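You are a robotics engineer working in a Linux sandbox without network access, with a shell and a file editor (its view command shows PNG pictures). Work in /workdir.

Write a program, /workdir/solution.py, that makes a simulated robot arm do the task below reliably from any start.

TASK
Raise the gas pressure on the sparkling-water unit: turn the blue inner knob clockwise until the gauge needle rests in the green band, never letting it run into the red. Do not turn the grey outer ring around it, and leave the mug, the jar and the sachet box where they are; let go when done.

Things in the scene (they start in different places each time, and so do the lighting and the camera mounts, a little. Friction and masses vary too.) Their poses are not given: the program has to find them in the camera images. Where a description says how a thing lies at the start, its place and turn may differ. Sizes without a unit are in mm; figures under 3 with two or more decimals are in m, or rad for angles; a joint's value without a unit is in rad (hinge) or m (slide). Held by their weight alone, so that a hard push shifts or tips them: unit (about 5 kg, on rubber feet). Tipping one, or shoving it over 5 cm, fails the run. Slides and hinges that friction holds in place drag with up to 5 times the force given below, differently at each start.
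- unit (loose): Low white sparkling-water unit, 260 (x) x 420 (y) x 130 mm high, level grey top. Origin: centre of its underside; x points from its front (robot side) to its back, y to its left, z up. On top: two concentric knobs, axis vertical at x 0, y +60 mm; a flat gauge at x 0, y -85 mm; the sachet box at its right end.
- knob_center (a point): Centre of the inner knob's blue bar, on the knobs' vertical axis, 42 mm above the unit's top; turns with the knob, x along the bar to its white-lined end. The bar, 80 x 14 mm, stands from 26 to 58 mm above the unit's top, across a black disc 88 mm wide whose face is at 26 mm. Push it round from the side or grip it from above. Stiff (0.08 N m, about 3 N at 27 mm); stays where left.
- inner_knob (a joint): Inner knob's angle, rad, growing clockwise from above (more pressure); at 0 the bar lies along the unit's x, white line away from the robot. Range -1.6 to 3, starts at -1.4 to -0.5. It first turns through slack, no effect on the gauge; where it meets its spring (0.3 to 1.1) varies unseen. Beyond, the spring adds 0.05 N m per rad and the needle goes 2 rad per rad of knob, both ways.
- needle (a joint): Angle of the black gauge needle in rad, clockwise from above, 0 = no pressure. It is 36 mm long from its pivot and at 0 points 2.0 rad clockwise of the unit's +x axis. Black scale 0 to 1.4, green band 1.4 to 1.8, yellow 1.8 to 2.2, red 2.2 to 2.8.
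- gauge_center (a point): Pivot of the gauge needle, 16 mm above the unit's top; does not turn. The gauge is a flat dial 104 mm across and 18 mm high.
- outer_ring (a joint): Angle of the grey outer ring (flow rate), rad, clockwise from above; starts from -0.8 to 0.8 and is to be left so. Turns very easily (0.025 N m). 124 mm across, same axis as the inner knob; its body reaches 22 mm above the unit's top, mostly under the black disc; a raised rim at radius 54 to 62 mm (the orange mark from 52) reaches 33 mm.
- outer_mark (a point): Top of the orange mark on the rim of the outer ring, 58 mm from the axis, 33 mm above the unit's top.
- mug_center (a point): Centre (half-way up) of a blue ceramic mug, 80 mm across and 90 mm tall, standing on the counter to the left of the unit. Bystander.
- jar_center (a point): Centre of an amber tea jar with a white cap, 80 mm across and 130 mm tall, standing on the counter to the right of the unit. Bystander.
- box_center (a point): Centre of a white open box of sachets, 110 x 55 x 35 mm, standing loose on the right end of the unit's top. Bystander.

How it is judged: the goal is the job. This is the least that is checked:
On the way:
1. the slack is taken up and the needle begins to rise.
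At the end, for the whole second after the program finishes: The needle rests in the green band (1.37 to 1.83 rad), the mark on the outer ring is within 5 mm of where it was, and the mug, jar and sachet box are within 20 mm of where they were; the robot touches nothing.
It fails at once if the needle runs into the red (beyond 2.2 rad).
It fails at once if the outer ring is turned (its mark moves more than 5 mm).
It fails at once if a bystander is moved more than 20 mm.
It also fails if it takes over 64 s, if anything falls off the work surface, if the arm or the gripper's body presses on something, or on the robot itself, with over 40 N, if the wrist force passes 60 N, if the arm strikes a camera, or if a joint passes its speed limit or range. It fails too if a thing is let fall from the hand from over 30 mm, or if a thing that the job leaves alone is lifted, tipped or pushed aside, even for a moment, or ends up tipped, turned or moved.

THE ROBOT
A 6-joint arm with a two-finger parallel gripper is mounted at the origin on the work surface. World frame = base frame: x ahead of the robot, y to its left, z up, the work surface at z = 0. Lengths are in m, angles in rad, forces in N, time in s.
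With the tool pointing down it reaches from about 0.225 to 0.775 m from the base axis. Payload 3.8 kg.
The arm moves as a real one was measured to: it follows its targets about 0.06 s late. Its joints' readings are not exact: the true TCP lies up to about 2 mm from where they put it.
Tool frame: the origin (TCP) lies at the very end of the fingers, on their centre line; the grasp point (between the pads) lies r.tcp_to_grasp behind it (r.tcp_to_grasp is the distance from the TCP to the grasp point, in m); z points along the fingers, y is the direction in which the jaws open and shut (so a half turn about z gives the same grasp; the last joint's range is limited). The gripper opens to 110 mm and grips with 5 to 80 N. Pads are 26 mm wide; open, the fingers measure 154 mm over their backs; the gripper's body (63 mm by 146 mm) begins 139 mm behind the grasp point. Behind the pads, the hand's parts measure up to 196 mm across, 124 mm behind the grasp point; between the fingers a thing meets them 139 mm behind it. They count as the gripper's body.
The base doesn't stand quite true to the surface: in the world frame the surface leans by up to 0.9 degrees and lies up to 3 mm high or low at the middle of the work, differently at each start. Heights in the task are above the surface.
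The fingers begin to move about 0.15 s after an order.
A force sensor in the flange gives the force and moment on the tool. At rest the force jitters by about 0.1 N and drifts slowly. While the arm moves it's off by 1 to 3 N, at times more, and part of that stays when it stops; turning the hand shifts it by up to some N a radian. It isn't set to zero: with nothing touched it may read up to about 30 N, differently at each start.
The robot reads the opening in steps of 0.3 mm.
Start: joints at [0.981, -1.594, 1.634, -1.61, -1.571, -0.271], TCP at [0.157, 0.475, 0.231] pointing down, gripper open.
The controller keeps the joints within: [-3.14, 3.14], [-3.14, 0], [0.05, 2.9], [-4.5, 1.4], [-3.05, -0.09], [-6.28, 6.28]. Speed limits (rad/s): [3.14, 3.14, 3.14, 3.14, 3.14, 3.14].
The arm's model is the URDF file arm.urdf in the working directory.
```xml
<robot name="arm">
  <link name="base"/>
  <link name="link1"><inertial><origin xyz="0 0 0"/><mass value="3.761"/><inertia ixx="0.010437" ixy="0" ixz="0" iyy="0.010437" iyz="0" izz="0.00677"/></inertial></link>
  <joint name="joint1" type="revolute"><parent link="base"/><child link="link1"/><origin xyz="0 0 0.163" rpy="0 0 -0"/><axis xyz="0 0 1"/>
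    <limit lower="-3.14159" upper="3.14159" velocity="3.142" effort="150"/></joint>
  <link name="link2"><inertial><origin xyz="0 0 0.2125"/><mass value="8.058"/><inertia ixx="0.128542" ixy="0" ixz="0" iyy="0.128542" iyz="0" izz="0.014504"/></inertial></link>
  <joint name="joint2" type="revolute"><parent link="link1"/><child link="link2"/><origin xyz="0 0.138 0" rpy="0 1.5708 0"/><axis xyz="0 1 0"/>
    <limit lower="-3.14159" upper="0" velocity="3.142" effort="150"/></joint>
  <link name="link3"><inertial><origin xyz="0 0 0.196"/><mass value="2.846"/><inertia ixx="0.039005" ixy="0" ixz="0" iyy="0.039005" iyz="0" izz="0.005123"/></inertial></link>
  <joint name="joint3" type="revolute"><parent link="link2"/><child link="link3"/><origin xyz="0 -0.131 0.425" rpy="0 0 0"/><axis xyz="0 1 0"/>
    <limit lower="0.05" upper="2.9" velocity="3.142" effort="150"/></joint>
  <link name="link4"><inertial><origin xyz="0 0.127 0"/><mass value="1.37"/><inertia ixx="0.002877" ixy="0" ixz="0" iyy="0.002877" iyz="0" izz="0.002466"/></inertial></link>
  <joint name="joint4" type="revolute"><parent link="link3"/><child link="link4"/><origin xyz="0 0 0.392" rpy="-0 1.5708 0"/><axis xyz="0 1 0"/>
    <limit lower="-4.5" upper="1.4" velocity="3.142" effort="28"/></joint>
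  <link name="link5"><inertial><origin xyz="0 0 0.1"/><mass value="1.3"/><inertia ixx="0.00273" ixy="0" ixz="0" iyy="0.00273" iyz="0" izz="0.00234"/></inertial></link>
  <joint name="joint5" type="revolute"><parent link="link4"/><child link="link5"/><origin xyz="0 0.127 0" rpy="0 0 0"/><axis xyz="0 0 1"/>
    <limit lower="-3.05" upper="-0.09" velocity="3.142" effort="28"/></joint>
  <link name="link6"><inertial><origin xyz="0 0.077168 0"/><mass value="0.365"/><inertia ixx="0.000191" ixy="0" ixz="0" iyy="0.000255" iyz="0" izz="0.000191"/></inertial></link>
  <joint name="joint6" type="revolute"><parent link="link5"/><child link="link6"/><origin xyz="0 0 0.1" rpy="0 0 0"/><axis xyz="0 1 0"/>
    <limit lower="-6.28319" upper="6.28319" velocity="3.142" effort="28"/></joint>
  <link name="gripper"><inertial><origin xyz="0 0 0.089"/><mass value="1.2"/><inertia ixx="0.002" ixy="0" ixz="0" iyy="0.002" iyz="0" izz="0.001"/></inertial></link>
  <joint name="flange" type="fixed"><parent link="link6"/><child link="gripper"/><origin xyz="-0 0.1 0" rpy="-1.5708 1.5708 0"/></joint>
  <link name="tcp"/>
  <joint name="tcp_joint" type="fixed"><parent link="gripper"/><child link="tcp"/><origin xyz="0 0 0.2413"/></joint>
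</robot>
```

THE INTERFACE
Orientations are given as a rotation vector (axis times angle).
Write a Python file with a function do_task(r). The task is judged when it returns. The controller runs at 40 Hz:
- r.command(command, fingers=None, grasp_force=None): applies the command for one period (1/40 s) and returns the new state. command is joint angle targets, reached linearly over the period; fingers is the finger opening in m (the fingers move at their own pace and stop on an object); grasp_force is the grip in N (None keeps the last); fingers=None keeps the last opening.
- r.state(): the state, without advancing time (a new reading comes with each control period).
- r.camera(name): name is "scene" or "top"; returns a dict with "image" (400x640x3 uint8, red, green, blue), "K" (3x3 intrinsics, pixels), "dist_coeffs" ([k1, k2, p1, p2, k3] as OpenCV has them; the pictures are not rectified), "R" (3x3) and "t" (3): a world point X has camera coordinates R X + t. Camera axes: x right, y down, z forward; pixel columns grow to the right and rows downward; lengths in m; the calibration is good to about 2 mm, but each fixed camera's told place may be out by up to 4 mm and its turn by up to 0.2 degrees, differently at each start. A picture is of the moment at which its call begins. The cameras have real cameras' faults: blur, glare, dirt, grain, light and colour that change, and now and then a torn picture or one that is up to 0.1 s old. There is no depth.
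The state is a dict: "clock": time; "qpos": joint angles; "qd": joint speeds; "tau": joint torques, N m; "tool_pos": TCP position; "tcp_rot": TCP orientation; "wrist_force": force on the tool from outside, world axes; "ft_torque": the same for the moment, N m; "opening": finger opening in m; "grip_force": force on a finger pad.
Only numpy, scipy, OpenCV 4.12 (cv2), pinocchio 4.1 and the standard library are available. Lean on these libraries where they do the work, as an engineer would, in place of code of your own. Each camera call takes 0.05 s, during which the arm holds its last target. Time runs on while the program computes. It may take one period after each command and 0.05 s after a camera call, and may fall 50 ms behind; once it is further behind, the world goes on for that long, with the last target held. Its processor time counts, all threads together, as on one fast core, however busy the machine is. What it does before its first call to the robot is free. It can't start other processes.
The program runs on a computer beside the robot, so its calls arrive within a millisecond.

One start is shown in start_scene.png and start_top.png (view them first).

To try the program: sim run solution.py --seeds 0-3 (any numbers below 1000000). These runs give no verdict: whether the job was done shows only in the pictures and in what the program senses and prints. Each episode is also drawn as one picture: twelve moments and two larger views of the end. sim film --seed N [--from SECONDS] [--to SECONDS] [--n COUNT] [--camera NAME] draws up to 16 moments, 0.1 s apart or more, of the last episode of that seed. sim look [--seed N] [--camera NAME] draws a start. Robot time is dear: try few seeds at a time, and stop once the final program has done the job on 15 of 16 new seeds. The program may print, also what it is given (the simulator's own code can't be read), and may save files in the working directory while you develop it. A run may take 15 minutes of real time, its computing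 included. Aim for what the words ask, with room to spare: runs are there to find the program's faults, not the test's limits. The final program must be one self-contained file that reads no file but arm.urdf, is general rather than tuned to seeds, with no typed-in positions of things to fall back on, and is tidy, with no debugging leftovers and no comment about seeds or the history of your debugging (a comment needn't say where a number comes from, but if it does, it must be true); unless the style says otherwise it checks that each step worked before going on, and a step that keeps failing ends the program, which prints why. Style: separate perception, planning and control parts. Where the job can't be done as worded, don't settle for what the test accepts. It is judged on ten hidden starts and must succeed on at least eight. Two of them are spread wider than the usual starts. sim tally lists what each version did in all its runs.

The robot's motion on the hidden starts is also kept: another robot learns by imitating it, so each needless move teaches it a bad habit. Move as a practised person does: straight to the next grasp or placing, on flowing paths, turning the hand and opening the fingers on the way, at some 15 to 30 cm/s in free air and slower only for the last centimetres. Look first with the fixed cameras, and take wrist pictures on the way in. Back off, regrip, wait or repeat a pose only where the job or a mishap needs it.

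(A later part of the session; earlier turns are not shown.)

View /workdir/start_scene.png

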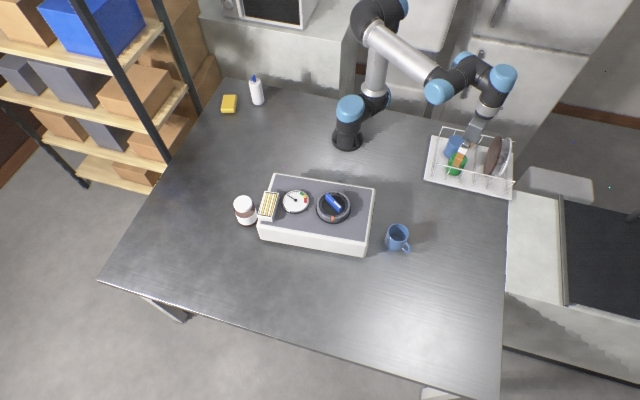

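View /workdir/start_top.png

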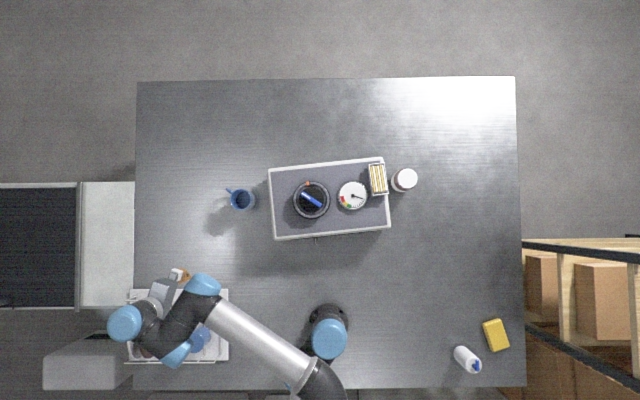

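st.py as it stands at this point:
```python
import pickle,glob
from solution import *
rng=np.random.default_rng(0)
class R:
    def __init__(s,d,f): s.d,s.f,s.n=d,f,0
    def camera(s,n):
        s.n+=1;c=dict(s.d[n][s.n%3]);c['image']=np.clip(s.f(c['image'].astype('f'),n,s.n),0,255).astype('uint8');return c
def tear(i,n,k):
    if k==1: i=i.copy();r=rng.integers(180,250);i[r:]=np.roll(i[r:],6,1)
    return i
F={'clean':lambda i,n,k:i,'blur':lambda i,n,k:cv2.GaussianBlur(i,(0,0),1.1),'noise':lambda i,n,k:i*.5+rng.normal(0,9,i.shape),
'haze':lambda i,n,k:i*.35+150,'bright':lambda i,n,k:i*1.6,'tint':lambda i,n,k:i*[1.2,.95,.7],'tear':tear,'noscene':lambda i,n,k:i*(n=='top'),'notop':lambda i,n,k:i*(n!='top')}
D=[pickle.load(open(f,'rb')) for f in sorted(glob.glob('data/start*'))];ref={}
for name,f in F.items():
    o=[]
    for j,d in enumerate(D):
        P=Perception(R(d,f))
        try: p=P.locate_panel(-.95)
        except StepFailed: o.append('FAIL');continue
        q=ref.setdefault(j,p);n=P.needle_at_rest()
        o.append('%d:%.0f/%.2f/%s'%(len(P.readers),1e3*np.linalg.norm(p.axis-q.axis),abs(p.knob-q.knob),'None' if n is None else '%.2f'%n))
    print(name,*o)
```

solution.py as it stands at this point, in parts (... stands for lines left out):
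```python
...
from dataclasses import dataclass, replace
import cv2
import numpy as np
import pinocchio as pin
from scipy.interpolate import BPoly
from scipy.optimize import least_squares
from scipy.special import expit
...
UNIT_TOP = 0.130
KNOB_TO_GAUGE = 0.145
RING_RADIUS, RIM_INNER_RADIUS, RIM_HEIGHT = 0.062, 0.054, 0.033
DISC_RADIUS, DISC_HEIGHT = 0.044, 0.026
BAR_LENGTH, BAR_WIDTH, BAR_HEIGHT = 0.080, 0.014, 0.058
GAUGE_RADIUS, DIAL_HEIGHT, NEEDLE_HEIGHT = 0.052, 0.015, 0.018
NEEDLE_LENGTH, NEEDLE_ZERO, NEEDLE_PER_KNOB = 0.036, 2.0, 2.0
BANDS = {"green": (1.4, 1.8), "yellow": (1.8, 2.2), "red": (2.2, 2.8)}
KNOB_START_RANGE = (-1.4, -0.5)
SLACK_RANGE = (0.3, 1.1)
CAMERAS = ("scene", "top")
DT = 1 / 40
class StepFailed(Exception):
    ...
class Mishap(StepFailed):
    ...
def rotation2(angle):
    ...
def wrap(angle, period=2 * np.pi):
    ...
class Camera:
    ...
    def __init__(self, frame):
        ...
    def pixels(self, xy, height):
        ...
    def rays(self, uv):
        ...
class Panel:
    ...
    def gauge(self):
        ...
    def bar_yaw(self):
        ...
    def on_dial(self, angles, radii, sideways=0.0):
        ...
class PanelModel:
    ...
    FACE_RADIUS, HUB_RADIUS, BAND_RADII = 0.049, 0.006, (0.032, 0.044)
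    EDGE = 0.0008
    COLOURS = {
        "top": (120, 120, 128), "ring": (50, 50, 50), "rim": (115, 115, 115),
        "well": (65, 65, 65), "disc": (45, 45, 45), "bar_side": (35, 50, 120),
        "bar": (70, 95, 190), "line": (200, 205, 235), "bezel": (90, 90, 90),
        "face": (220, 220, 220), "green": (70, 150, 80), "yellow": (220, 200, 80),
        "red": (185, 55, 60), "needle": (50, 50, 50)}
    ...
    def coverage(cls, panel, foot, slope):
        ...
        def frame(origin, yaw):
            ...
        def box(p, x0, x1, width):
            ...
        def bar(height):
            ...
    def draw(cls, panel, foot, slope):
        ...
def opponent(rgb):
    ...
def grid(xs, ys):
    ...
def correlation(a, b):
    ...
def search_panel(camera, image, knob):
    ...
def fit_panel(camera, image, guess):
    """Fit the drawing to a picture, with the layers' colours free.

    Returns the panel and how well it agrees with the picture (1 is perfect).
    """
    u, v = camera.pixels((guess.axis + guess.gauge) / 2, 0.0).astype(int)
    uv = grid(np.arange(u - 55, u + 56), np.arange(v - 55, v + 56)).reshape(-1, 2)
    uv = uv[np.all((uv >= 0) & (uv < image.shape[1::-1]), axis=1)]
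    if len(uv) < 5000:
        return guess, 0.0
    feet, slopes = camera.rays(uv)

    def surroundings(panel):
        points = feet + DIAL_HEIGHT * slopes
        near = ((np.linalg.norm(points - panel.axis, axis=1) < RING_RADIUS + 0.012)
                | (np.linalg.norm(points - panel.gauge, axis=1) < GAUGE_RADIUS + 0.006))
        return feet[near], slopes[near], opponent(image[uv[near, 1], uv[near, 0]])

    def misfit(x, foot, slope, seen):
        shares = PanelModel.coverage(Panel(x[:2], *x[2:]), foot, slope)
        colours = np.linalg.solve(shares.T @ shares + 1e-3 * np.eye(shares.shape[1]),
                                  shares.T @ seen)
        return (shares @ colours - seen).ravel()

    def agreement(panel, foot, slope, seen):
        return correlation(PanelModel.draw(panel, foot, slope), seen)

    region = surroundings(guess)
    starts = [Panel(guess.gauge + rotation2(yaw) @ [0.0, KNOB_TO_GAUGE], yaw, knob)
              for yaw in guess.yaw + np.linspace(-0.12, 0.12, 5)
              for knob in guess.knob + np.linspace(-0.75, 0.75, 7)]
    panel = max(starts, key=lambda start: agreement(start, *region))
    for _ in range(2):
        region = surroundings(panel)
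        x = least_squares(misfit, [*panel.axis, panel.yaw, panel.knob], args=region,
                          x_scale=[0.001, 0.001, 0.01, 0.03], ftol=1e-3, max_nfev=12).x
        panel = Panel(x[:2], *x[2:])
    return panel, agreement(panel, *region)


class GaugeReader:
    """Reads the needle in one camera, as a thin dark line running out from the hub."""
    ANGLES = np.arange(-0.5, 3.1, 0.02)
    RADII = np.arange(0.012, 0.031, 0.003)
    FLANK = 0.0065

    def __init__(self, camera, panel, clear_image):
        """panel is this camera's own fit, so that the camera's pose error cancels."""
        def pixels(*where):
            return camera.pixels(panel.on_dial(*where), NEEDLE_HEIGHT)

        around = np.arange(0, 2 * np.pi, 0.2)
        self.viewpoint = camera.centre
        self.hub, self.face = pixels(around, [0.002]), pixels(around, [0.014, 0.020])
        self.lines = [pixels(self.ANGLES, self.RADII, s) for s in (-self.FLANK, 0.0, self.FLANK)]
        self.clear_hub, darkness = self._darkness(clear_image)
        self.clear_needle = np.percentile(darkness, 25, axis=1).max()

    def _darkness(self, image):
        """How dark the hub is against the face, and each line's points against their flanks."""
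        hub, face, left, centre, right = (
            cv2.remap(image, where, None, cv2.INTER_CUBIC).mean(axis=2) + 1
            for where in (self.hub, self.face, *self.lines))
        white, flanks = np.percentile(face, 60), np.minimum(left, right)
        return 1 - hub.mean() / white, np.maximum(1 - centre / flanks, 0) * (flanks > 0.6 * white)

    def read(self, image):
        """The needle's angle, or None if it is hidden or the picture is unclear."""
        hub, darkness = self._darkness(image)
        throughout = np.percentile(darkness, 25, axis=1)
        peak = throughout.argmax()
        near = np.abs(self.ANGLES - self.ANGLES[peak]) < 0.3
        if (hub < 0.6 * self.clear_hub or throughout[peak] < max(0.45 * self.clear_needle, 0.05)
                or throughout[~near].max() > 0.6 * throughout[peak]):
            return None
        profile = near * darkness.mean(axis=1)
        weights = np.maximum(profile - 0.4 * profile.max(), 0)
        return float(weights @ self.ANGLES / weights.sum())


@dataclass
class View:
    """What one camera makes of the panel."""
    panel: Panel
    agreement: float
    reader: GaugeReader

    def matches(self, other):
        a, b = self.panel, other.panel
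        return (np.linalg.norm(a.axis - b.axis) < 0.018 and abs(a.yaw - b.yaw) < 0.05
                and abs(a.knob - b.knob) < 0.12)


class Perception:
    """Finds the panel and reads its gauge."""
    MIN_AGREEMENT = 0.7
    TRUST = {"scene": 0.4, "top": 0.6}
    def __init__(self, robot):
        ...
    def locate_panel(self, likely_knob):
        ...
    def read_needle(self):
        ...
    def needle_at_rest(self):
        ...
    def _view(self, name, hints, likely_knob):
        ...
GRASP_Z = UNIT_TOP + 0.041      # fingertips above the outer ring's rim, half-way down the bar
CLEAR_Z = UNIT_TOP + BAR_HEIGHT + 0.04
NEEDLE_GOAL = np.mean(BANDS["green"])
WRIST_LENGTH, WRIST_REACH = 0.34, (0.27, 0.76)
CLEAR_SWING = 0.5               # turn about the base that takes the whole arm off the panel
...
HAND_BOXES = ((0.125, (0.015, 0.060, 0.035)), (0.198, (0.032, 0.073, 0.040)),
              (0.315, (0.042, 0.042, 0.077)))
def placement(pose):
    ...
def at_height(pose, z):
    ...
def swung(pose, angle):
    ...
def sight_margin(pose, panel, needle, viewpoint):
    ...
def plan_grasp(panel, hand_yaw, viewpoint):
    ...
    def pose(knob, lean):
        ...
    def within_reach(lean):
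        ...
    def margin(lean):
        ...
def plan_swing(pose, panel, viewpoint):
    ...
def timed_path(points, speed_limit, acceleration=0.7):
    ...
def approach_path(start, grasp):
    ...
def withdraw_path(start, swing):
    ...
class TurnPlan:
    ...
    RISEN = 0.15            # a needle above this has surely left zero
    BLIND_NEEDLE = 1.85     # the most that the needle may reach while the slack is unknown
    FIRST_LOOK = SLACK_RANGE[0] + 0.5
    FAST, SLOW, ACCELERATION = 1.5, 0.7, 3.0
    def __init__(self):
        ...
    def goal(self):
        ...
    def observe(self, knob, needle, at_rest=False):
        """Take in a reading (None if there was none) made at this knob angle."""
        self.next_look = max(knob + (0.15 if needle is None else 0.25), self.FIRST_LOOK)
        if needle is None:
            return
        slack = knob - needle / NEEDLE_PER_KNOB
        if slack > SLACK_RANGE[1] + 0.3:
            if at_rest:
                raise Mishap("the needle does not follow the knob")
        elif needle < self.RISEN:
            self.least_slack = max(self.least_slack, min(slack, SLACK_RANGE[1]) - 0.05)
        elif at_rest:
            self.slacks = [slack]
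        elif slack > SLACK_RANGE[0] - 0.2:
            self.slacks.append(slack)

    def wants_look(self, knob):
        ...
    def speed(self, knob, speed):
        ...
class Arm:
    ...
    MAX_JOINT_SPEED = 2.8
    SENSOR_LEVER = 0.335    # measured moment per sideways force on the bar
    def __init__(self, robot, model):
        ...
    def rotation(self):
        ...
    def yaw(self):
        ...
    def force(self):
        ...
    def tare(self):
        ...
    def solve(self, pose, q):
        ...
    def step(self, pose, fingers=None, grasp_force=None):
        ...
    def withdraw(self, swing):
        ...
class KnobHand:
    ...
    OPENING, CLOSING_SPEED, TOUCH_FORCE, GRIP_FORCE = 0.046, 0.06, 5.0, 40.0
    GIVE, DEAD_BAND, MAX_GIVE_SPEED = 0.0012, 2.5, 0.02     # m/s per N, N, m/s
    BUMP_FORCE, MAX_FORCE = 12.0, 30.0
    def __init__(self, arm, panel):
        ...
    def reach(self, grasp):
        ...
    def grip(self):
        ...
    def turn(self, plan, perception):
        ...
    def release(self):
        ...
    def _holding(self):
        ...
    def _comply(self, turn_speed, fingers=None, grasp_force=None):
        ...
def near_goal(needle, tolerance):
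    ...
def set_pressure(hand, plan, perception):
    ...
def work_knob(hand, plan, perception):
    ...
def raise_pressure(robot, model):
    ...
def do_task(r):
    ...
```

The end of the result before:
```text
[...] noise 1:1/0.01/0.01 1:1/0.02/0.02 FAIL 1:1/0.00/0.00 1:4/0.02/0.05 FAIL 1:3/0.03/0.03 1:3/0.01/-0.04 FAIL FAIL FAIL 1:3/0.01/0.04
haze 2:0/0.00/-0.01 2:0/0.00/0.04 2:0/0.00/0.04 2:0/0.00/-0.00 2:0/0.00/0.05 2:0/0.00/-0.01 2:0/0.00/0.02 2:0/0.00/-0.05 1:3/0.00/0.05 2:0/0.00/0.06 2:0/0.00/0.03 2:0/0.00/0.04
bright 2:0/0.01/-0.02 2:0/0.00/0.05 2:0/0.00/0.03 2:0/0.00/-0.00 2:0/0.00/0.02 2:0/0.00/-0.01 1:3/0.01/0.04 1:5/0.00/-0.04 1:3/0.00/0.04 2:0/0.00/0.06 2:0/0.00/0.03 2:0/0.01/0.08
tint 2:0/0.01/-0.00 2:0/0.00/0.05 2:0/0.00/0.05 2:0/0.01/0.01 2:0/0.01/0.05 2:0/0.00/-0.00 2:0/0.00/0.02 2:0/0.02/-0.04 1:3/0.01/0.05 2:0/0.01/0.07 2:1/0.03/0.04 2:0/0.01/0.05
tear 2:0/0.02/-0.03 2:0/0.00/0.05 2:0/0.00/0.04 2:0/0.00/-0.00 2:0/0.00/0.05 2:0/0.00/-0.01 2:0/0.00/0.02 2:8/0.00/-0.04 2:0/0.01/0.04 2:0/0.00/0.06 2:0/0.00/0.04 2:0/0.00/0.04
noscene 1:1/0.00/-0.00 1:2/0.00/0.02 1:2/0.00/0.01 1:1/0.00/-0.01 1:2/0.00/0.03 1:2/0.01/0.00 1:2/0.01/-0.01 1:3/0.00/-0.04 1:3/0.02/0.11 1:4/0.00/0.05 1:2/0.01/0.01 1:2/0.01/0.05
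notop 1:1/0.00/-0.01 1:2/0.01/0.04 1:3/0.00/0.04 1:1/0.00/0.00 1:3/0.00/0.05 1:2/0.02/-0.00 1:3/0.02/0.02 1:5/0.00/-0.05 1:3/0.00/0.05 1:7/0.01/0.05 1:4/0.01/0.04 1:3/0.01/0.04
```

```bash
cd /workdir; python - <<'E'
s=open('solution.py').read()
s=s.replace("def surroundings(panel):","def surroundings(panel, picture):").replace("opponent(image[uv[near, 1]","opponent(picture[uv[near, 1]")
s=s.replace("    region = surroundings(guess)\n","    smoothed = cv2.GaussianBlur(image, (0, 0), 0.7)    # so that grain does not count as misfit\n    region = surroundings(guess, smoothed)\n")
s=s.replace("region = surroundings(panel)","region = surroundings(panel, image)").replace("return panel, agreement(panel, *region)","return panel, agreement(panel, *surroundings(panel, smoothed))")
open('solution.py','w').write(s)
E
OPENBLAS_NUM_THREADS=1 python st.py; OPENBLAS_NUM_THREADS=1 python - <<'E'
import pickle,glob,warnings
from solution import *
rng=np.random.default_rng(0);o=[];ok=[]
for f in sorted(glob.glob('data/start*')):
    d=pickle.load(open(f,'rb'))
    for n in CAMERAS:
        c=Camera(d[n][0]);im=d[n][0]['image'].copy();p,q=fit_panel(c,im,search_panel(c,im,-.95));ok.append(q)
        cv2.circle(im,tuple(c.pixels((p.axis+p.gauge)/2,.02).astype(int).tolist()),42,(120,120,125),-1)
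        o.append(fit_panel(c,im,search_panel(c,im,-.95))[1])
        for z in(0,255): fit_panel(c,im*0+np.uint8(z),p)
print(np.round(sorted(ok),2),np.round(sorted(o),2))
E
awk 'length>100' solution.py; sed -n '/^# -* control/,$p' solution.py
```

```text
clean 2:0/0.00/-0.01 2:0/0.00/0.05 2:0/0.00/0.04 2:0/0.00/-0.00 2:0/0.00/0.05 2:0/0.00/-0.01 2:0/0.00/0.02 2:0/0.00/-0.04 2:0/0.00/0.05 2:0/0.00/0.06 2:0/0.00/0.03 2:0/0.00/0.04
blur 2:0/0.01/-0.04 2:1/0.00/0.07 2:1/0.01/0.08 2:1/0.01/-0.02 2:1/0.01/0.08 2:1/0.01/-0.05 2:1/0.01/0.01 2:0/0.01/-0.13 1:3/0.01/0.09 2:0/0.00/0.12 2:2/0.01/0.02 2:0/0.01/0.16
noise 2:0/0.00/0.00 2:0/0.00/0.06 2:0/0.00/0.03 2:0/0.01/-0.00 2:0/0.00/0.05 2:0/0.02/-0.01 2:0/0.00/0.01 2:0/0.01/-0.05 2:0/0.00/0.04 2:0/0.00/0.07 2:0/0.02/0.01 2:0/0.00/0.04
haze 2:0/0.00/-0.01 2:0/0.00/0.04 2:0/0.00/0.04 2:0/0.00/-0.00 2:0/0.00/0.05 2:0/0.00/-0.01 2:0/0.00/0.02 2:0/0.00/-0.05 1:3/0.00/0.05 2:0/0.00/0.06 2:0/0.00/0.03 2:0/0.00/0.04
bright 2:0/0.01/-0.02 2:0/0.00/0.05 2:0/0.00/0.03 2:0/0.00/-0.00 2:0/0.00/0.02 2:0/0.00/-0.01 1:3/0.01/0.04 1:5/0.00/-0.04 1:3/0.00/0.04 2:0/0.00/0.06 2:0/0.00/0.03 2:0/0.01/0.08
tint 2:0/0.01/-0.00 2:0/0.00/0.05 2:0/0.00/0.05 2:0/0.01/0.01 2:0/0.00/0.05 2:0/0.00/-0.00 2:0/0.00/0.02 2:0/0.02/-0.04 1:3/0.01/0.05 2:0/0.01/0.07 2:1/0.03/0.04 2:0/0.01/0.05
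tear 2:0/0.00/-0.01 2:0/0.00/0.05 2:0/0.03/0.04 2:0/0.00/-0.00 2:0/0.00/0.05 2:0/0.00/-0.01 2:0/0.00/0.02 2:8/0.00/-0.04 2:0/0.00/0.05 2:0/0.00/0.06 2:0/0.00/0.03 2:0/0.00/0.04
noscene 1:1/0.00/-0.00 1:2/0.00/0.02 1:2/0.00/0.01 1:1/0.00/-0.01 1:2/0.00/0.03 1:2/0.01/0.00 1:2/0.01/-0.01 1:3/0.00/-0.04 1:3/0.02/0.11 1:4/0.00/0.05 1:2/0.01/0.01 1:2/0.01/0.05
notop 1:1/0.00/-0.01 1:2/0.01/0.04 1:3/0.00/0.04 1:1/0.00/0.00 1:3/0.00/0.05 1:2/0.02/-0.00 1:3/0.02/0.02 1:5/0.00/-0.05 1:3/0.00/0.05 1:7/0.01/0.05 1:4/0.01/0.04 1:3/0.01/0.04
[0.81 0.87 0.87 0.88 0.88 0.88 0.88 0.88 0.88 0.88 0.89 0.89 0.89 0.89
 0.89 0.89 0.89 0.89 0.89 0.89 0.89 0.9  0.9  0.92] [-0.31  0.53  0.55  0.57  0.58  0.59  0.59  0.6   0.6   0.61  0.62  0.63
  0.63  0.63  0.64  0.64  0.64  0.64  0.64  0.64  0.65  0.65  0.65  0.7 ]
# --------------------------------------------------------------------- control

class Arm:
    """Moves the hand through hand poses and senses the force on it."""
    MAX_JOINT_SPEED = 2.8
    SENSOR_LEVER = 0.335    # measured moment per sideways force on the bar

    def __init__(self, robot, model):
        self.robot, self.model, self.data = robot, model, model.createData()
        self.tcp = model.getFrameId("tcp")
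        self.state = robot.state()
        self.q = np.array(self.state["qpos"], float)
        _, lean, yaw = pin.rpy.matrixToRpy(self.rotation)
        self.target = np.array([*self.state["tool_pos"], yaw, lean])
        self.tare()

    @property
    def rotation(self):
        return pin.exp3(np.asarray(self.state["tcp_rot"], float))

    @property
    def yaw(self):
        """The hand's measured yaw, counted in the same turns as the target's."""
        return self.target[3] + wrap(pin.rpy.matrixToRpy(self.rotation)[2] - self.target[3])

    @property
    def force(self):
        """The force on the fingertips since the last tare.

        Its level part is taken from the moment, which drifts far less as the hand turns.
        """
        moment = self.state["ft_torque"] - self.moment_zero
        sideways = np.cross(moment, self.rotation[:, 2]) / self.SENSOR_LEVER
        return np.array([*sideways[:2], self.state["wrist_force"][2] - self.force_zero[2]])

    def tare(self):
        self.force_zero = np.array(self.state["wrist_force"], float)
        self.moment_zero = np.array(self.state["ft_torque"], float)

    def solve(self, pose, q):
        """Joint angles near q that put the hand at pose."""
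        model, goal = self.model, placement(pose)
        for _ in range(20):
            pin.framesForwardKinematics(model, self.data, q)
            error = pin.log6(self.data.oMf[self.tcp].actInv(goal)).vector
            if np.linalg.norm(error) < 1e-6:
                if np.all((model.lowerPositionLimit < q) & (q < model.upperPositionLimit)):
                    return q
                break
            jacobian = pin.computeFrameJacobian(model, self.data, q, self.tcp, pin.LOCAL)
            q = q + np.linalg.lstsq(jacobian, error, rcond=1e-4)[0]
        raise StepFailed(f"the hand cannot reach {np.round(pose[:3], 3)}")

    def step(self, pose, fingers=None, grasp_force=None):
        q = self.solve(pose, self.q)
        if np.abs(q - self.q).max() > self.MAX_JOINT_SPEED * DT:
            raise StepFailed("the path would move a joint too fast")
        self.q, self.target = q, np.array(pose)
        self.state = self.robot.command(q, fingers=fingers, grasp_force=grasp_force)

    def withdraw(self, swing):
        for pose in withdraw_path(self.target, swing):
            self.step(pose)


class KnobHand:
    """Grips and turns the bar, giving way sideways so that the hand settles on the knob's axis."""
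    OPENING, CLOSING_SPEED, TOUCH_FORCE, GRIP_FORCE = 0.046, 0.06, 5.0, 40.0
    GIVE, DEAD_BAND, MAX_GIVE_SPEED = 0.0012, 2.5, 0.02     # m/s per N, N, m/s
    BUMP_FORCE, MAX_FORCE = 12.0, 30.0

    def __init__(self, arm, panel):
        self.arm = arm
        self.panel = panel      # follows the knob's angle and axis as the hand feels them

    def reach(self, grasp):
        """Bring the open fingers astride the bar."""
        arm = self.arm
        for pose in approach_path(arm.target, grasp):
            arm.step(pose, self.OPENING)
            if pose[2] > UNIT_TOP + BAR_HEIGHT + 0.015:
                arm.tare()
            elif np.linalg.norm(arm.force) > self.BUMP_FORCE:
                raise Mishap("the fingers met something on the way down to the bar")

    def grip(self):
        """Shut slowly and lightly until centred on the bar, then firmly."""
        arm, centred = self.arm, False
        arm.tare()
        for elapsed in np.arange(DT, 3.0, DT):
            both_pads_touch = (arm.state["grip_force"] > 0.8 * self.TOUCH_FORCE
                               and np.linalg.norm(arm.force[:2]) < 1.5 * self.TOUCH_FORCE)
            centred = centred or (self._holding() and both_pads_touch)
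            if centred:
                self._comply(0.0, 0.0, self.GRIP_FORCE)
            else:
                opening = max(self.OPENING - self.CLOSING_SPEED * elapsed, 0.0)
                self._comply(0.0, opening, self.TOUCH_FORCE)
            if self._holding() and arm.state["grip_force"] > 0.7 * self.GRIP_FORCE:
                return
        raise Mishap(f"no grip on the bar: the fingers stand {arm.state['opening']:.3f} m apart")

    def turn(self, plan, perception):
        """Turn to the plan's goal, looking at the gauge on the way, and come to rest."""
        arm, speed = self.arm, 0.0
        knob_at_zero_yaw = self.panel.knob + arm.yaw
        for _ in range(int(10.0 / DT)):
            ordered, knob = knob_at_zero_yaw - arm.target[3], knob_at_zero_yaw - arm.yaw
            self.panel = replace(self.panel, axis=arm.target[:2], knob=knob)
            if not self._holding():
                raise Mishap("the bar slipped in the fingers")
            if abs(plan.goal - ordered) < 0.002 and abs(ordered - knob) < 0.01:
                return
            if plan.wants_look(knob):
                plan.observe(knob, perception.read_needle())
            speed = plan.speed(ordered, speed)
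            self._comply(speed)
        raise Mishap("the knob does not reach its goal")

    def release(self):
        """Open the fingers clear of the bar."""
        arm = self.arm
        for _ in range(int(1.5 / DT)):
            if arm.state["opening"] > self.OPENING - 0.012:
                return
            arm.step(arm.target, self.OPENING)
        raise StepFailed("the fingers do not open")

    def _holding(self):
        return abs(self.arm.state["opening"] - BAR_WIDTH) < 0.005

    def _comply(self, turn_speed, fingers=None, grasp_force=None):
        force = self.arm.force
        if np.linalg.norm(force) > self.MAX_FORCE:
            raise Mishap("the knob pushes back too hard")
        size = np.linalg.norm(force[:2]) + 1e-9
        give = np.clip(self.GIVE * (size - self.DEAD_BAND), 0.0, self.MAX_GIVE_SPEED)
        velocity = np.array([*(give * force[:2] / size), 0.0, -turn_speed, 0.0])
        self.arm.step(self.arm.target + velocity * DT, fingers, grasp_force)


# --------------------------------------------------------------------- the job

def near_goal(needle, tolerance):
    return needle is not None and abs(needle - NEEDLE_GOAL) < tolerance


def set_pressure(hand, plan, perception):
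    """With the bar in hand, turn until the needle is mid-green or is hidden."""
    for _ in range(4):
        hand.turn(plan, perception)
        needle = perception.needle_at_rest()
        plan.observe(hand.panel.knob, needle, at_rest=True)
        if needle is None or near_goal(needle, 0.1):
            return
    raise Mishap("the needle does not settle in the green band")


def work_knob(hand, plan, perception):
    """Grasp, turn, let go and rise; returns the needle's angle as then seen, or None."""
    arm = hand.arm
    try:
        hand.reach(plan_grasp(hand.panel, arm.target[3], perception.viewpoint))
        hand.grip()
        set_pressure(hand, plan, perception)
    finally:
        hand.release()
    swing = plan_swing(arm.target, hand.panel, perception.viewpoint)
    arm.withdraw(swing)
    needle = perception.needle_at_rest()
    if needle is None:
        arm.withdraw(CLEAR_SWING - swing)
        needle = perception.needle_at_rest()
    return needle


def raise_pressure(robot, model):
    perception, plan, arm = Perception(robot), TurnPlan(), Arm(robot, model)
    hand = KnobHand(arm, perception.locate_panel(np.mean(KNOB_START_RANGE)))
    for _ in range(3):
        try:
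            needle = work_knob(hand, plan, perception)
        except Mishap as mishap:
            print(f"Looking again: {mishap}.")
            arm.withdraw(CLEAR_SWING)
            hand.panel = perception.locate_panel(hand.panel.knob)
            needle = perception.needle_at_rest()
        if needle is None:
            raise StepFailed("the gauge cannot be read even with the arm out of the way")
        if near_goal(needle, 0.15):
            return needle
        plan.observe(hand.panel.knob, needle, at_rest=True)
    raise StepFailed(f"after three grasps the needle stands at {needle:.2f} rad")


def do_task(r):
    model = pin.buildModelFromUrdf("arm.urdf")
    try:
        needle = raise_pressure(r, model)
        print(f"Done: the needle rests at {needle:.2f} rad.")
    except StepFailed as reason:
        print(f"Stopped: {reason}.")
```

```bash
cd /workdir; python - <<'E'
s=open('solution.py').read()
s=s.replace("MIN_AGREEMENT = 0.7\n","MIN_AGREEMENT = 0.75\n").replace("        elif slack > SLACK_RANGE[0] - 0.2:\n","        else:\n")
open('solution.py','w').write(s)
E
sim run solution.py --seeds 100-107
```

```text
seed 100: ran (8.67 s, 0.22 s of it while the program computed)
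  peaks (forces smoothed over 0.04 s; joint_speed as a share of its limit): {'wrist_N': 10.18, 'joint_speed': 0.48}
  printed:
    Done: the needle rests at 1.58 rad.
seed 101: ran (9.77 s, 0.22 s of it while the program computed)
  peaks (forces smoothed over 0.04 s; joint_speed as a share of its limit): {'wrist_N': 10.04, 'joint_speed': 0.5}
  printed:
    Done: the needle rests at 1.56 rad.
seed 102: ran (9.52 s, 0.22 s of it while the program computed)
  peaks (forces smoothed over 0.04 s; joint_speed as a share of its limit): {'wrist_N': 5.96, 'joint_speed': 0.47}
  printed:
    Done: the needle rests at 1.58 rad.
seed 103: ran (9.33 s, 0.26 s of it while the program computed)
  peaks (forces smoothed over 0.04 s; joint_speed as a share of its limit): {'wrist_N': 9.23, 'joint_speed': 0.48}
  printed:
    Done: the needle rests at 1.58 rad.
seed 104: ran (9.29 s, 0.22 s of it while the program computed)
  peaks (forces smoothed over 0.04 s; joint_speed as a share of its limit): {'wrist_N': 3.23, 'joint_speed': 0.48}
  printed:
    Done: the needle rests at 1.58 rad.
seed 105: ran (9.22 s, 0.28 s of it while the program computed)
  peaks (forces smoothed over 0.04 s; joint_speed as a share of its limit): {'wrist_N': 9.46, 'joint_speed': 0.48}
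  printed:
    Done: the needle rests at 1.59 rad.
seed 106: ran (9.96 s, 0.21 s of it while the program computed)
  peaks (forces smoothed over 0.04 s; joint_speed as a share of its limit): {'wrist_N': 9.27, 'joint_speed': 0.48}
  printed:
    Done: the needle rests at 1.64 rad.
seed 107: ran (9.94 s, 0.22 s of it while the program computed)
  peaks (forces smoothed over 0.04 s; joint_speed as a share of its limit): {'wrist_N': 10.72, 'joint_speed': 0.48}
  printed:
    Done: the needle rests at 1.57 rad.
seed 100 drawn, picture: /workdir/pics/film_31_100.png
seed 101 drawn, picture: /workdir/pics/film_31_101.png
seed 102 drawn, picture: /workdir/pics/film_31_102.png
seed 103 drawn, picture: /workdir/pics/film_31_103.png
seed 104 drawn, picture: /workdir/pics/film_31_104.png
seed 105 drawn, picture: /workdir/pics/film_31_105.png
seed 106 drawn, picture: /workdir/pics/film_31_106.png
seed 107 drawn, picture: /workdir/pics/film_31_107.png
8 run
```

```bash
cd /workdir; sim run solution.py --seeds 108-115 | grep -v drawn; sim tally solution.py; python - <<'E'
import cv2,glob,numpy as np
for j,rg in enumerate((range(100,108),range(108,116))):
    T=[]
    for s in rg:
        im=cv2.imread(glob.glob(f'pics/film_*_{s}.png')[0])
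        a=cv2.resize(im[0:225,0:300],(600,450),interpolation=cv2.INTER_CUBIC)[130:350,150:440];b=im[675:,600:][130:350,150:440]
        t=cv2.resize(np.hstack([a,b]),None,fx=1.6,fy=1.6,interpolation=cv2.INTER_CUBIC);cv2.putText(t,str(s),(5,20),0,.7,(0,255,255),2);T.append(t)
    cv2.imwrite(f'e{j}.png',np.vstack([np.hstack(T[i:i+2]) for i in range(0,8,2)]))
E
```

View /workdir/e0.png

View /workdir/e1.png

```text
seed 108: ran (9.01 s, 0.23 s of it while the program computed)
  peaks (forces smoothed over 0.04 s; joint_speed as a share of its limit): {'wrist_N': 6.08, 'joint_speed': 0.48}
  printed:
    Done: the needle rests at 1.58 rad.
seed 109: ran (9.55 s, 0.28 s of it while the program computed)
  peaks (forces smoothed over 0.04 s; joint_speed as a share of its limit): {'wrist_N': 10.22, 'joint_speed': 0.48}
  printed:
    Done: the needle rests at 1.58 rad.
seed 110: ran (9.27 s, 0.23 s of it while the program computed)
  peaks (forces smoothed over 0.04 s; joint_speed as a share of its limit): {'wrist_N': 10.66, 'joint_speed': 0.48}
  printed:
    Done: the needle rests at 1.58 rad.
seed 111: ran (9.54 s, 0.24 s of it while the program computed)
  peaks (forces smoothed over 0.04 s; joint_speed as a share of its limit): {'wrist_N': 10.07, 'joint_speed': 0.48}
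  printed:
    Done: the needle rests at 1.60 rad.
seed 112: ran (9.23 s, 0.18 s of it while the program computed)
  peaks (forces smoothed over 0.04 s; joint_speed as a share of its limit): {'wrist_N': 10.58, 'joint_speed': 0.54}
  printed:
    Done: the needle rests at 1.54 rad.
seed 113: ran (10.12 s, 0.17 s of it while the program computed)
  peaks (forces smoothed over 0.04 s; joint_speed as a share of its limit): {'wrist_N': 9.71, 'joint_speed': 0.48}
  printed:
    Done: the needle rests at 1.59 rad.
seed 114: ran (8.63 s, 0.18 s of it while the program computed)
  peaks (forces smoothed over 0.04 s; joint_speed as a share of its limit): {'wrist_N': 6.86, 'joint_speed': 0.48}
  printed:
    Done: the needle rests at 1.62 rad.
seed 115: ran (8.92 s, 0.22 s of it while the program computed)
  peaks (forces smoothed over 0.04 s; joint_speed as a share of its limit): {'wrist_N': 10.78, 'joint_speed': 0.48}
  printed:
    Done: the needle rests at 1.59 rad.
8 run
version 1, cap.py: 12 runs, on seeds 0-11; peak wrist force 0 N, highest fall 0 mm, largest shift of a thing to be left alone 0 mm
version 2, dev.py: 1 runs, on seeds 0; peak wrist force 13 N, highest fall 0 mm, largest shift of a thing to be left alone 0 mm
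version 3, dev.py: 4 runs, on seeds 0,6,9,11; peak wrist force 23 N, highest fall 0 mm, largest shift of a thing to be left alone 1 mm
version 4, dev.py: 3 runs, on seeds 6,8-9; peak wrist force 18 N, highest fall 0 mm, largest shift of a thing to be left alone 0 mm
version 5, dev_a.py: 1 runs, on seeds 1; peak wrist force 9 N, highest fall 0 mm, largest shift of a thing to be left alone 0 mm
version 6, dev_b.py: 1 runs, on seeds 2; peak wrist force 38 N, highest fall 0 mm, largest shift of a thing to be left alone 0 mm
version 7, dev_c.py: 1 runs, on seeds 3; peak wrist force 13 N, highest fall 0 mm, largest shift of a thing to be left alone 0 mm
version 8, solution.py as it stands: 16 runs, on seeds 100-115; peak wrist force 11 N, highest fall 0 mm, largest shift of a thing to be left alone 0 mm
```

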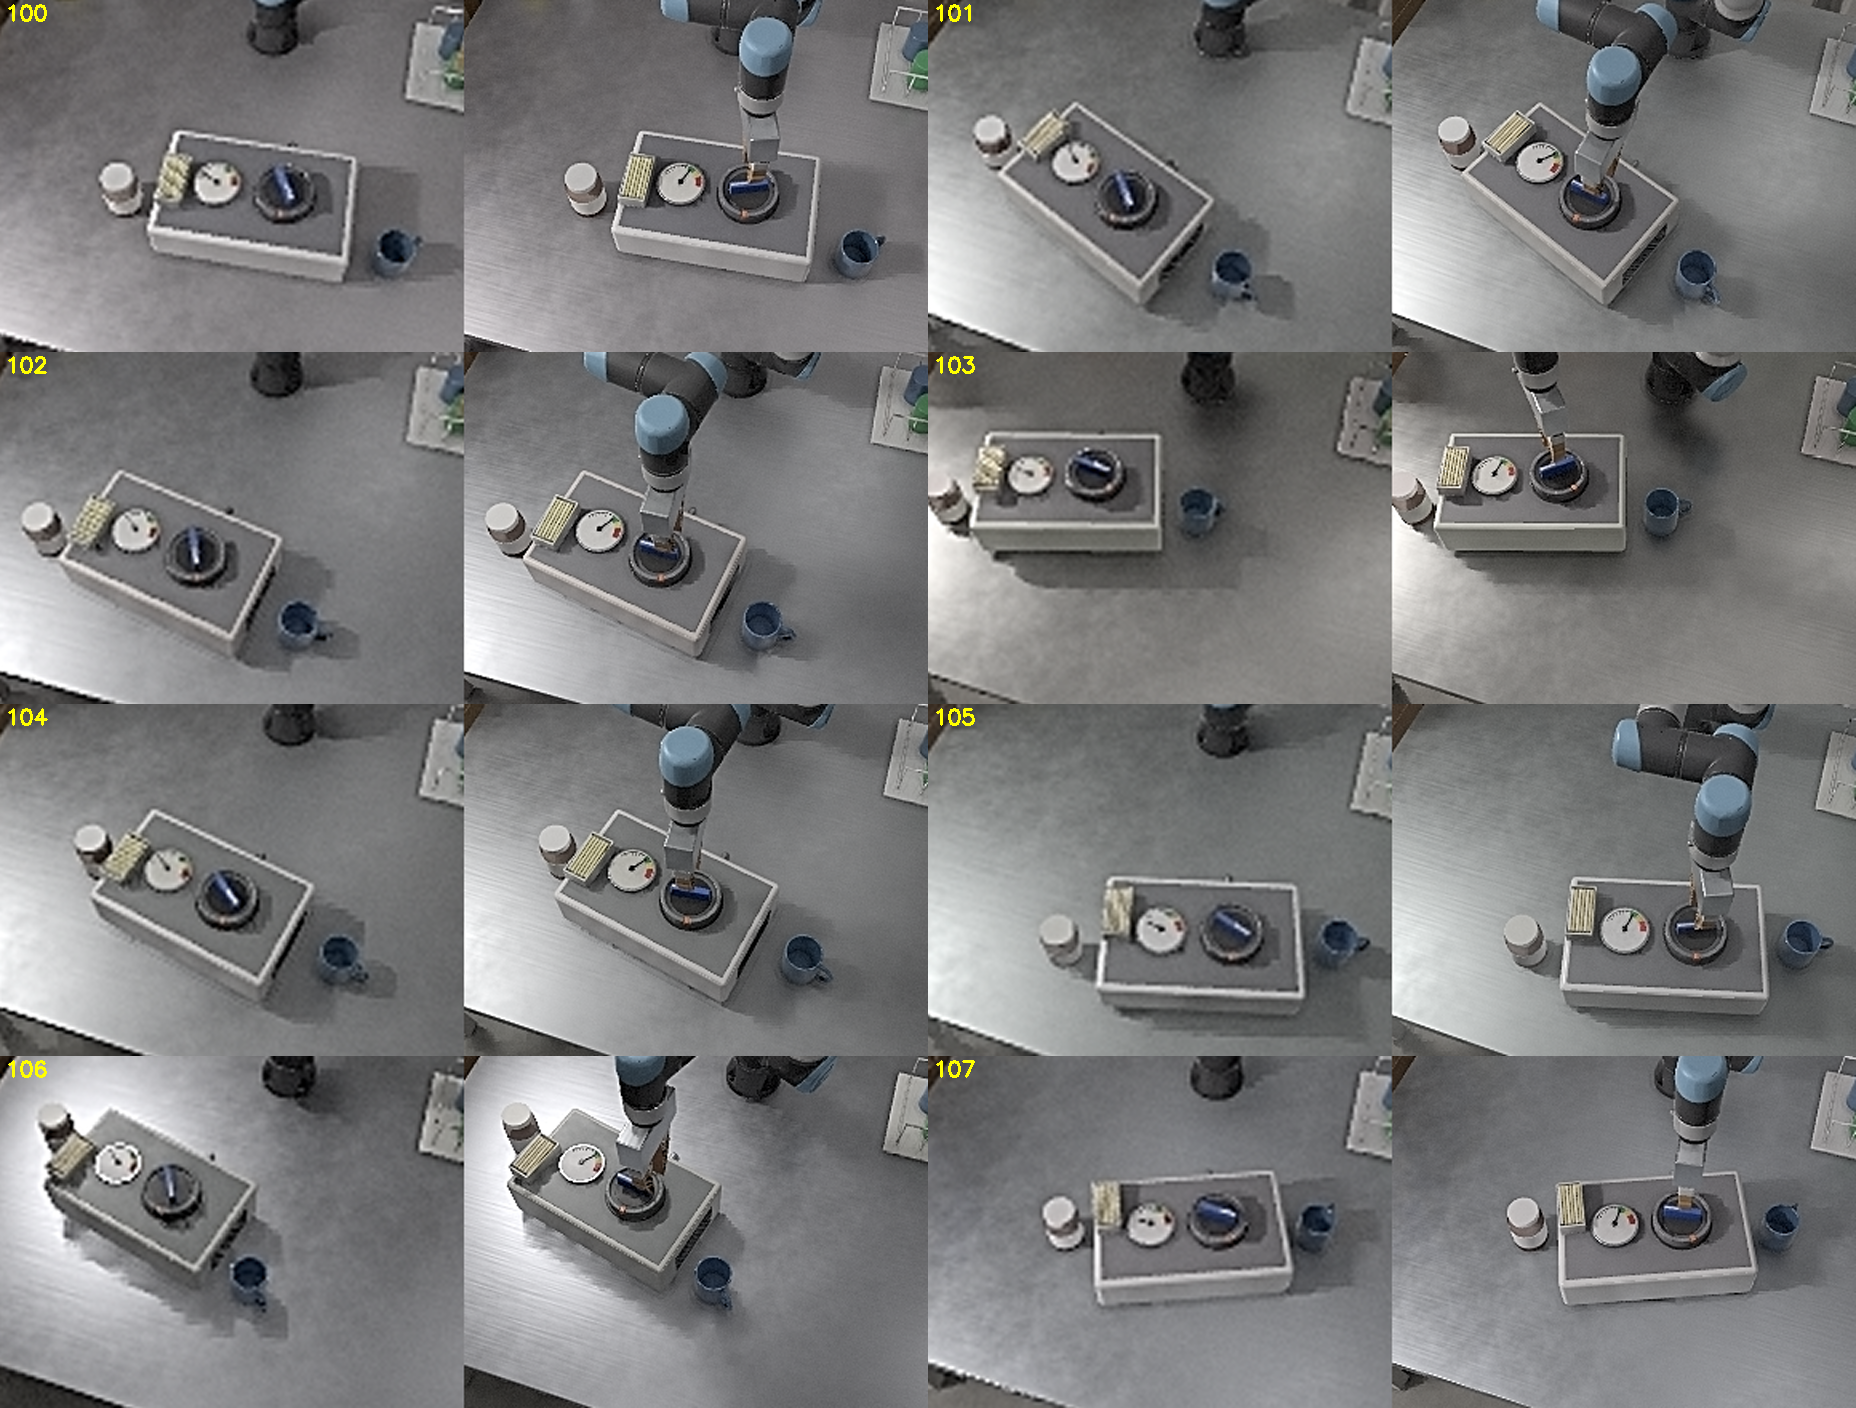

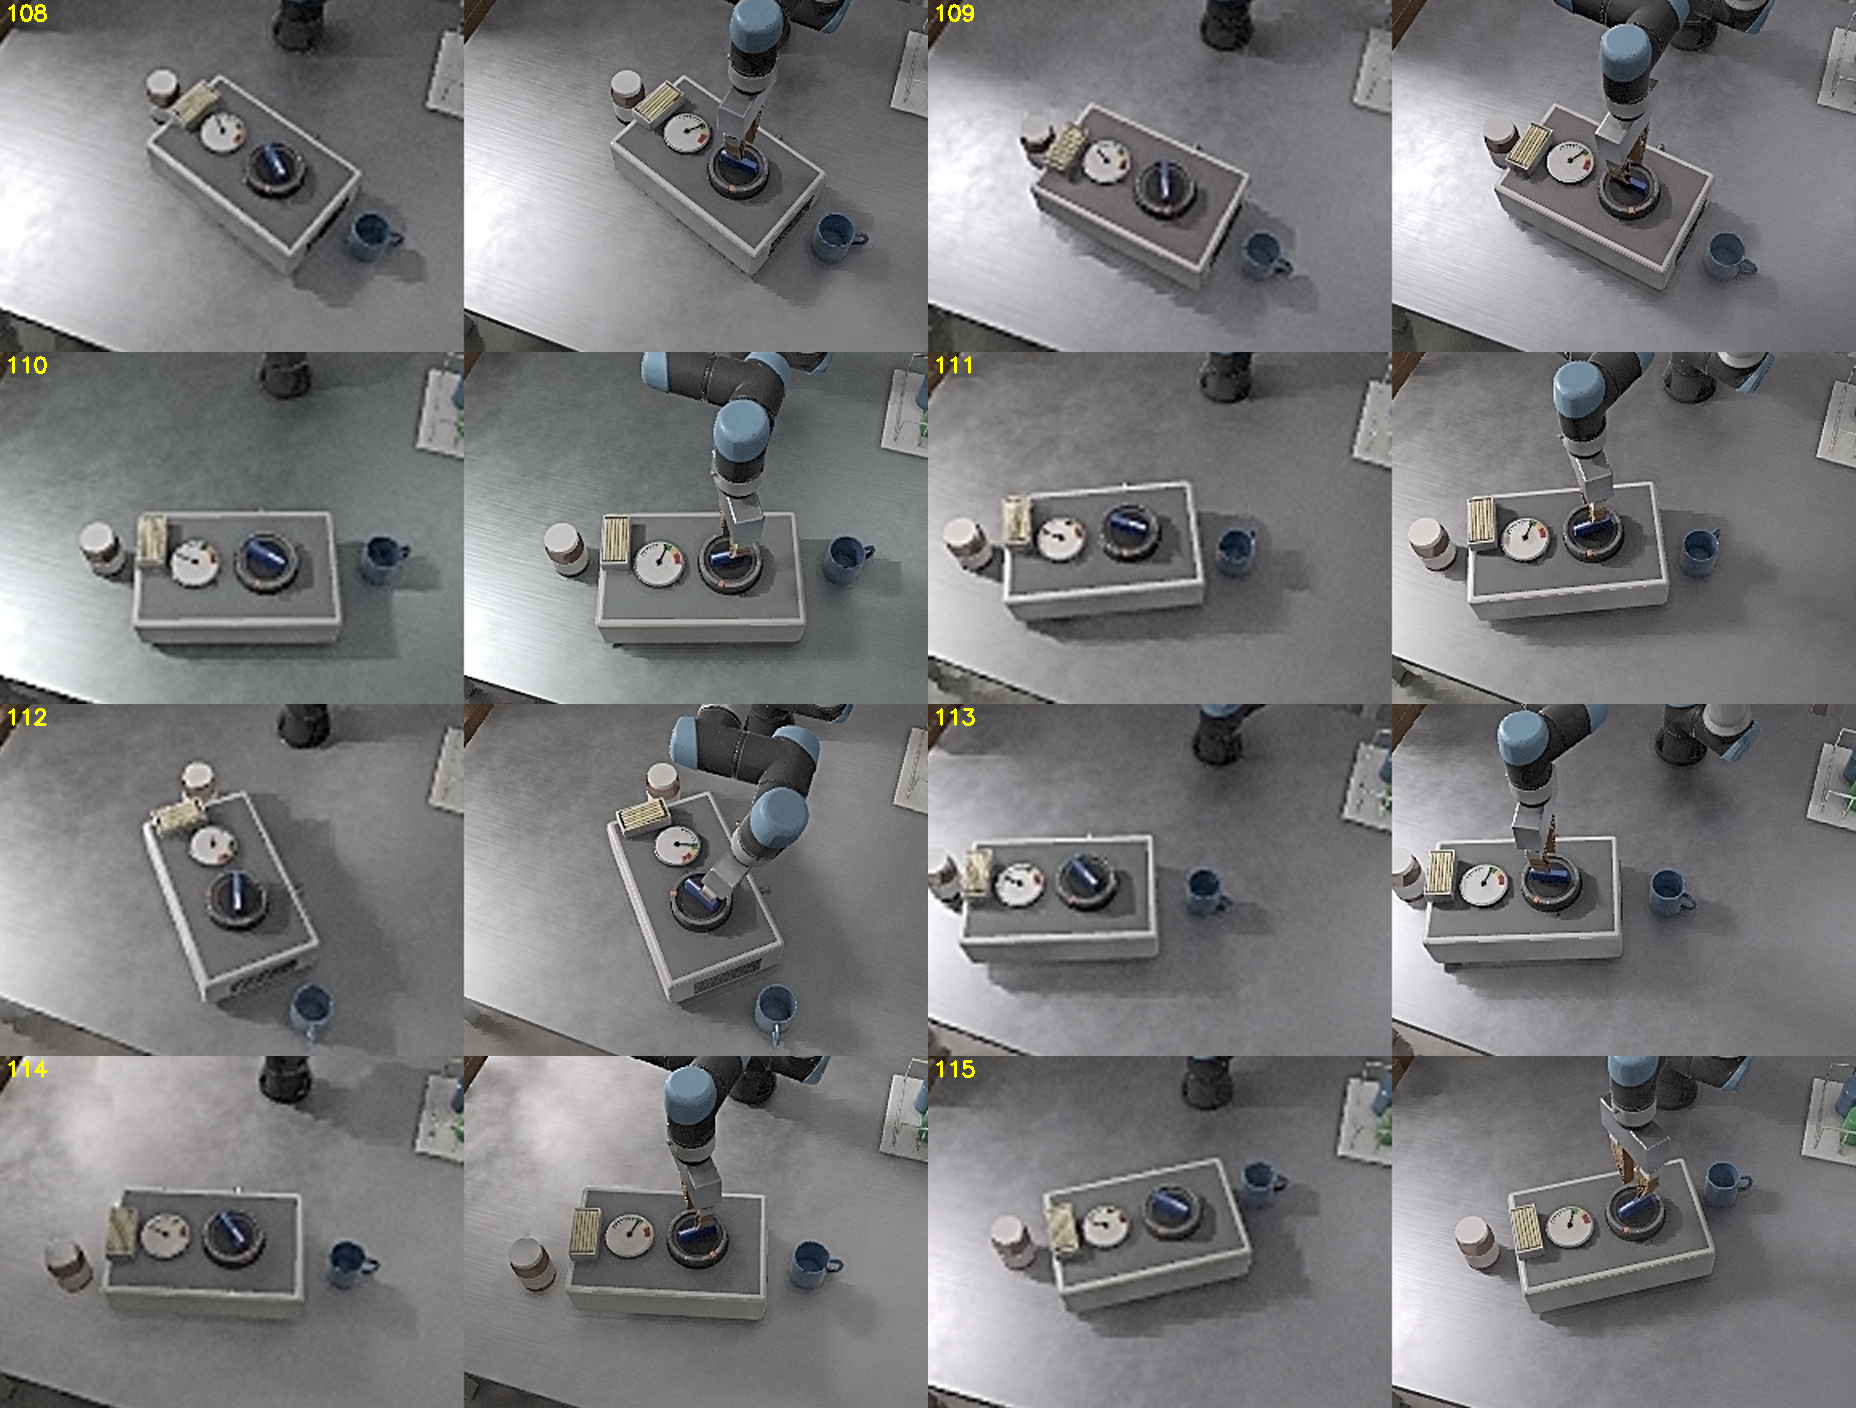

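```bash
cd /workdir; mkdir -p scratch; mv a.py b.py cap.py chk.py dev*.py f.py f[abc].py kin.py occ.py p0.py st.py t1.py v.py wrap.py data e0.png e1.png y.png z.png top.png scene.png scratch/; rm -rf __pycache__; ls; grep -niE "seed|debug|pickle|open\(" solution.py; sim tally solution.py | tail -1
```

```text
arm.urdf
pics
scratch
solution.py
start_scene.png
start_top.png
version 8, solution.py as it stands: 16 runs, on seeds 100-115; peak wrist force 11 N, highest fall 0 mm, largest shift of a thing to be left alone 0 mm
```

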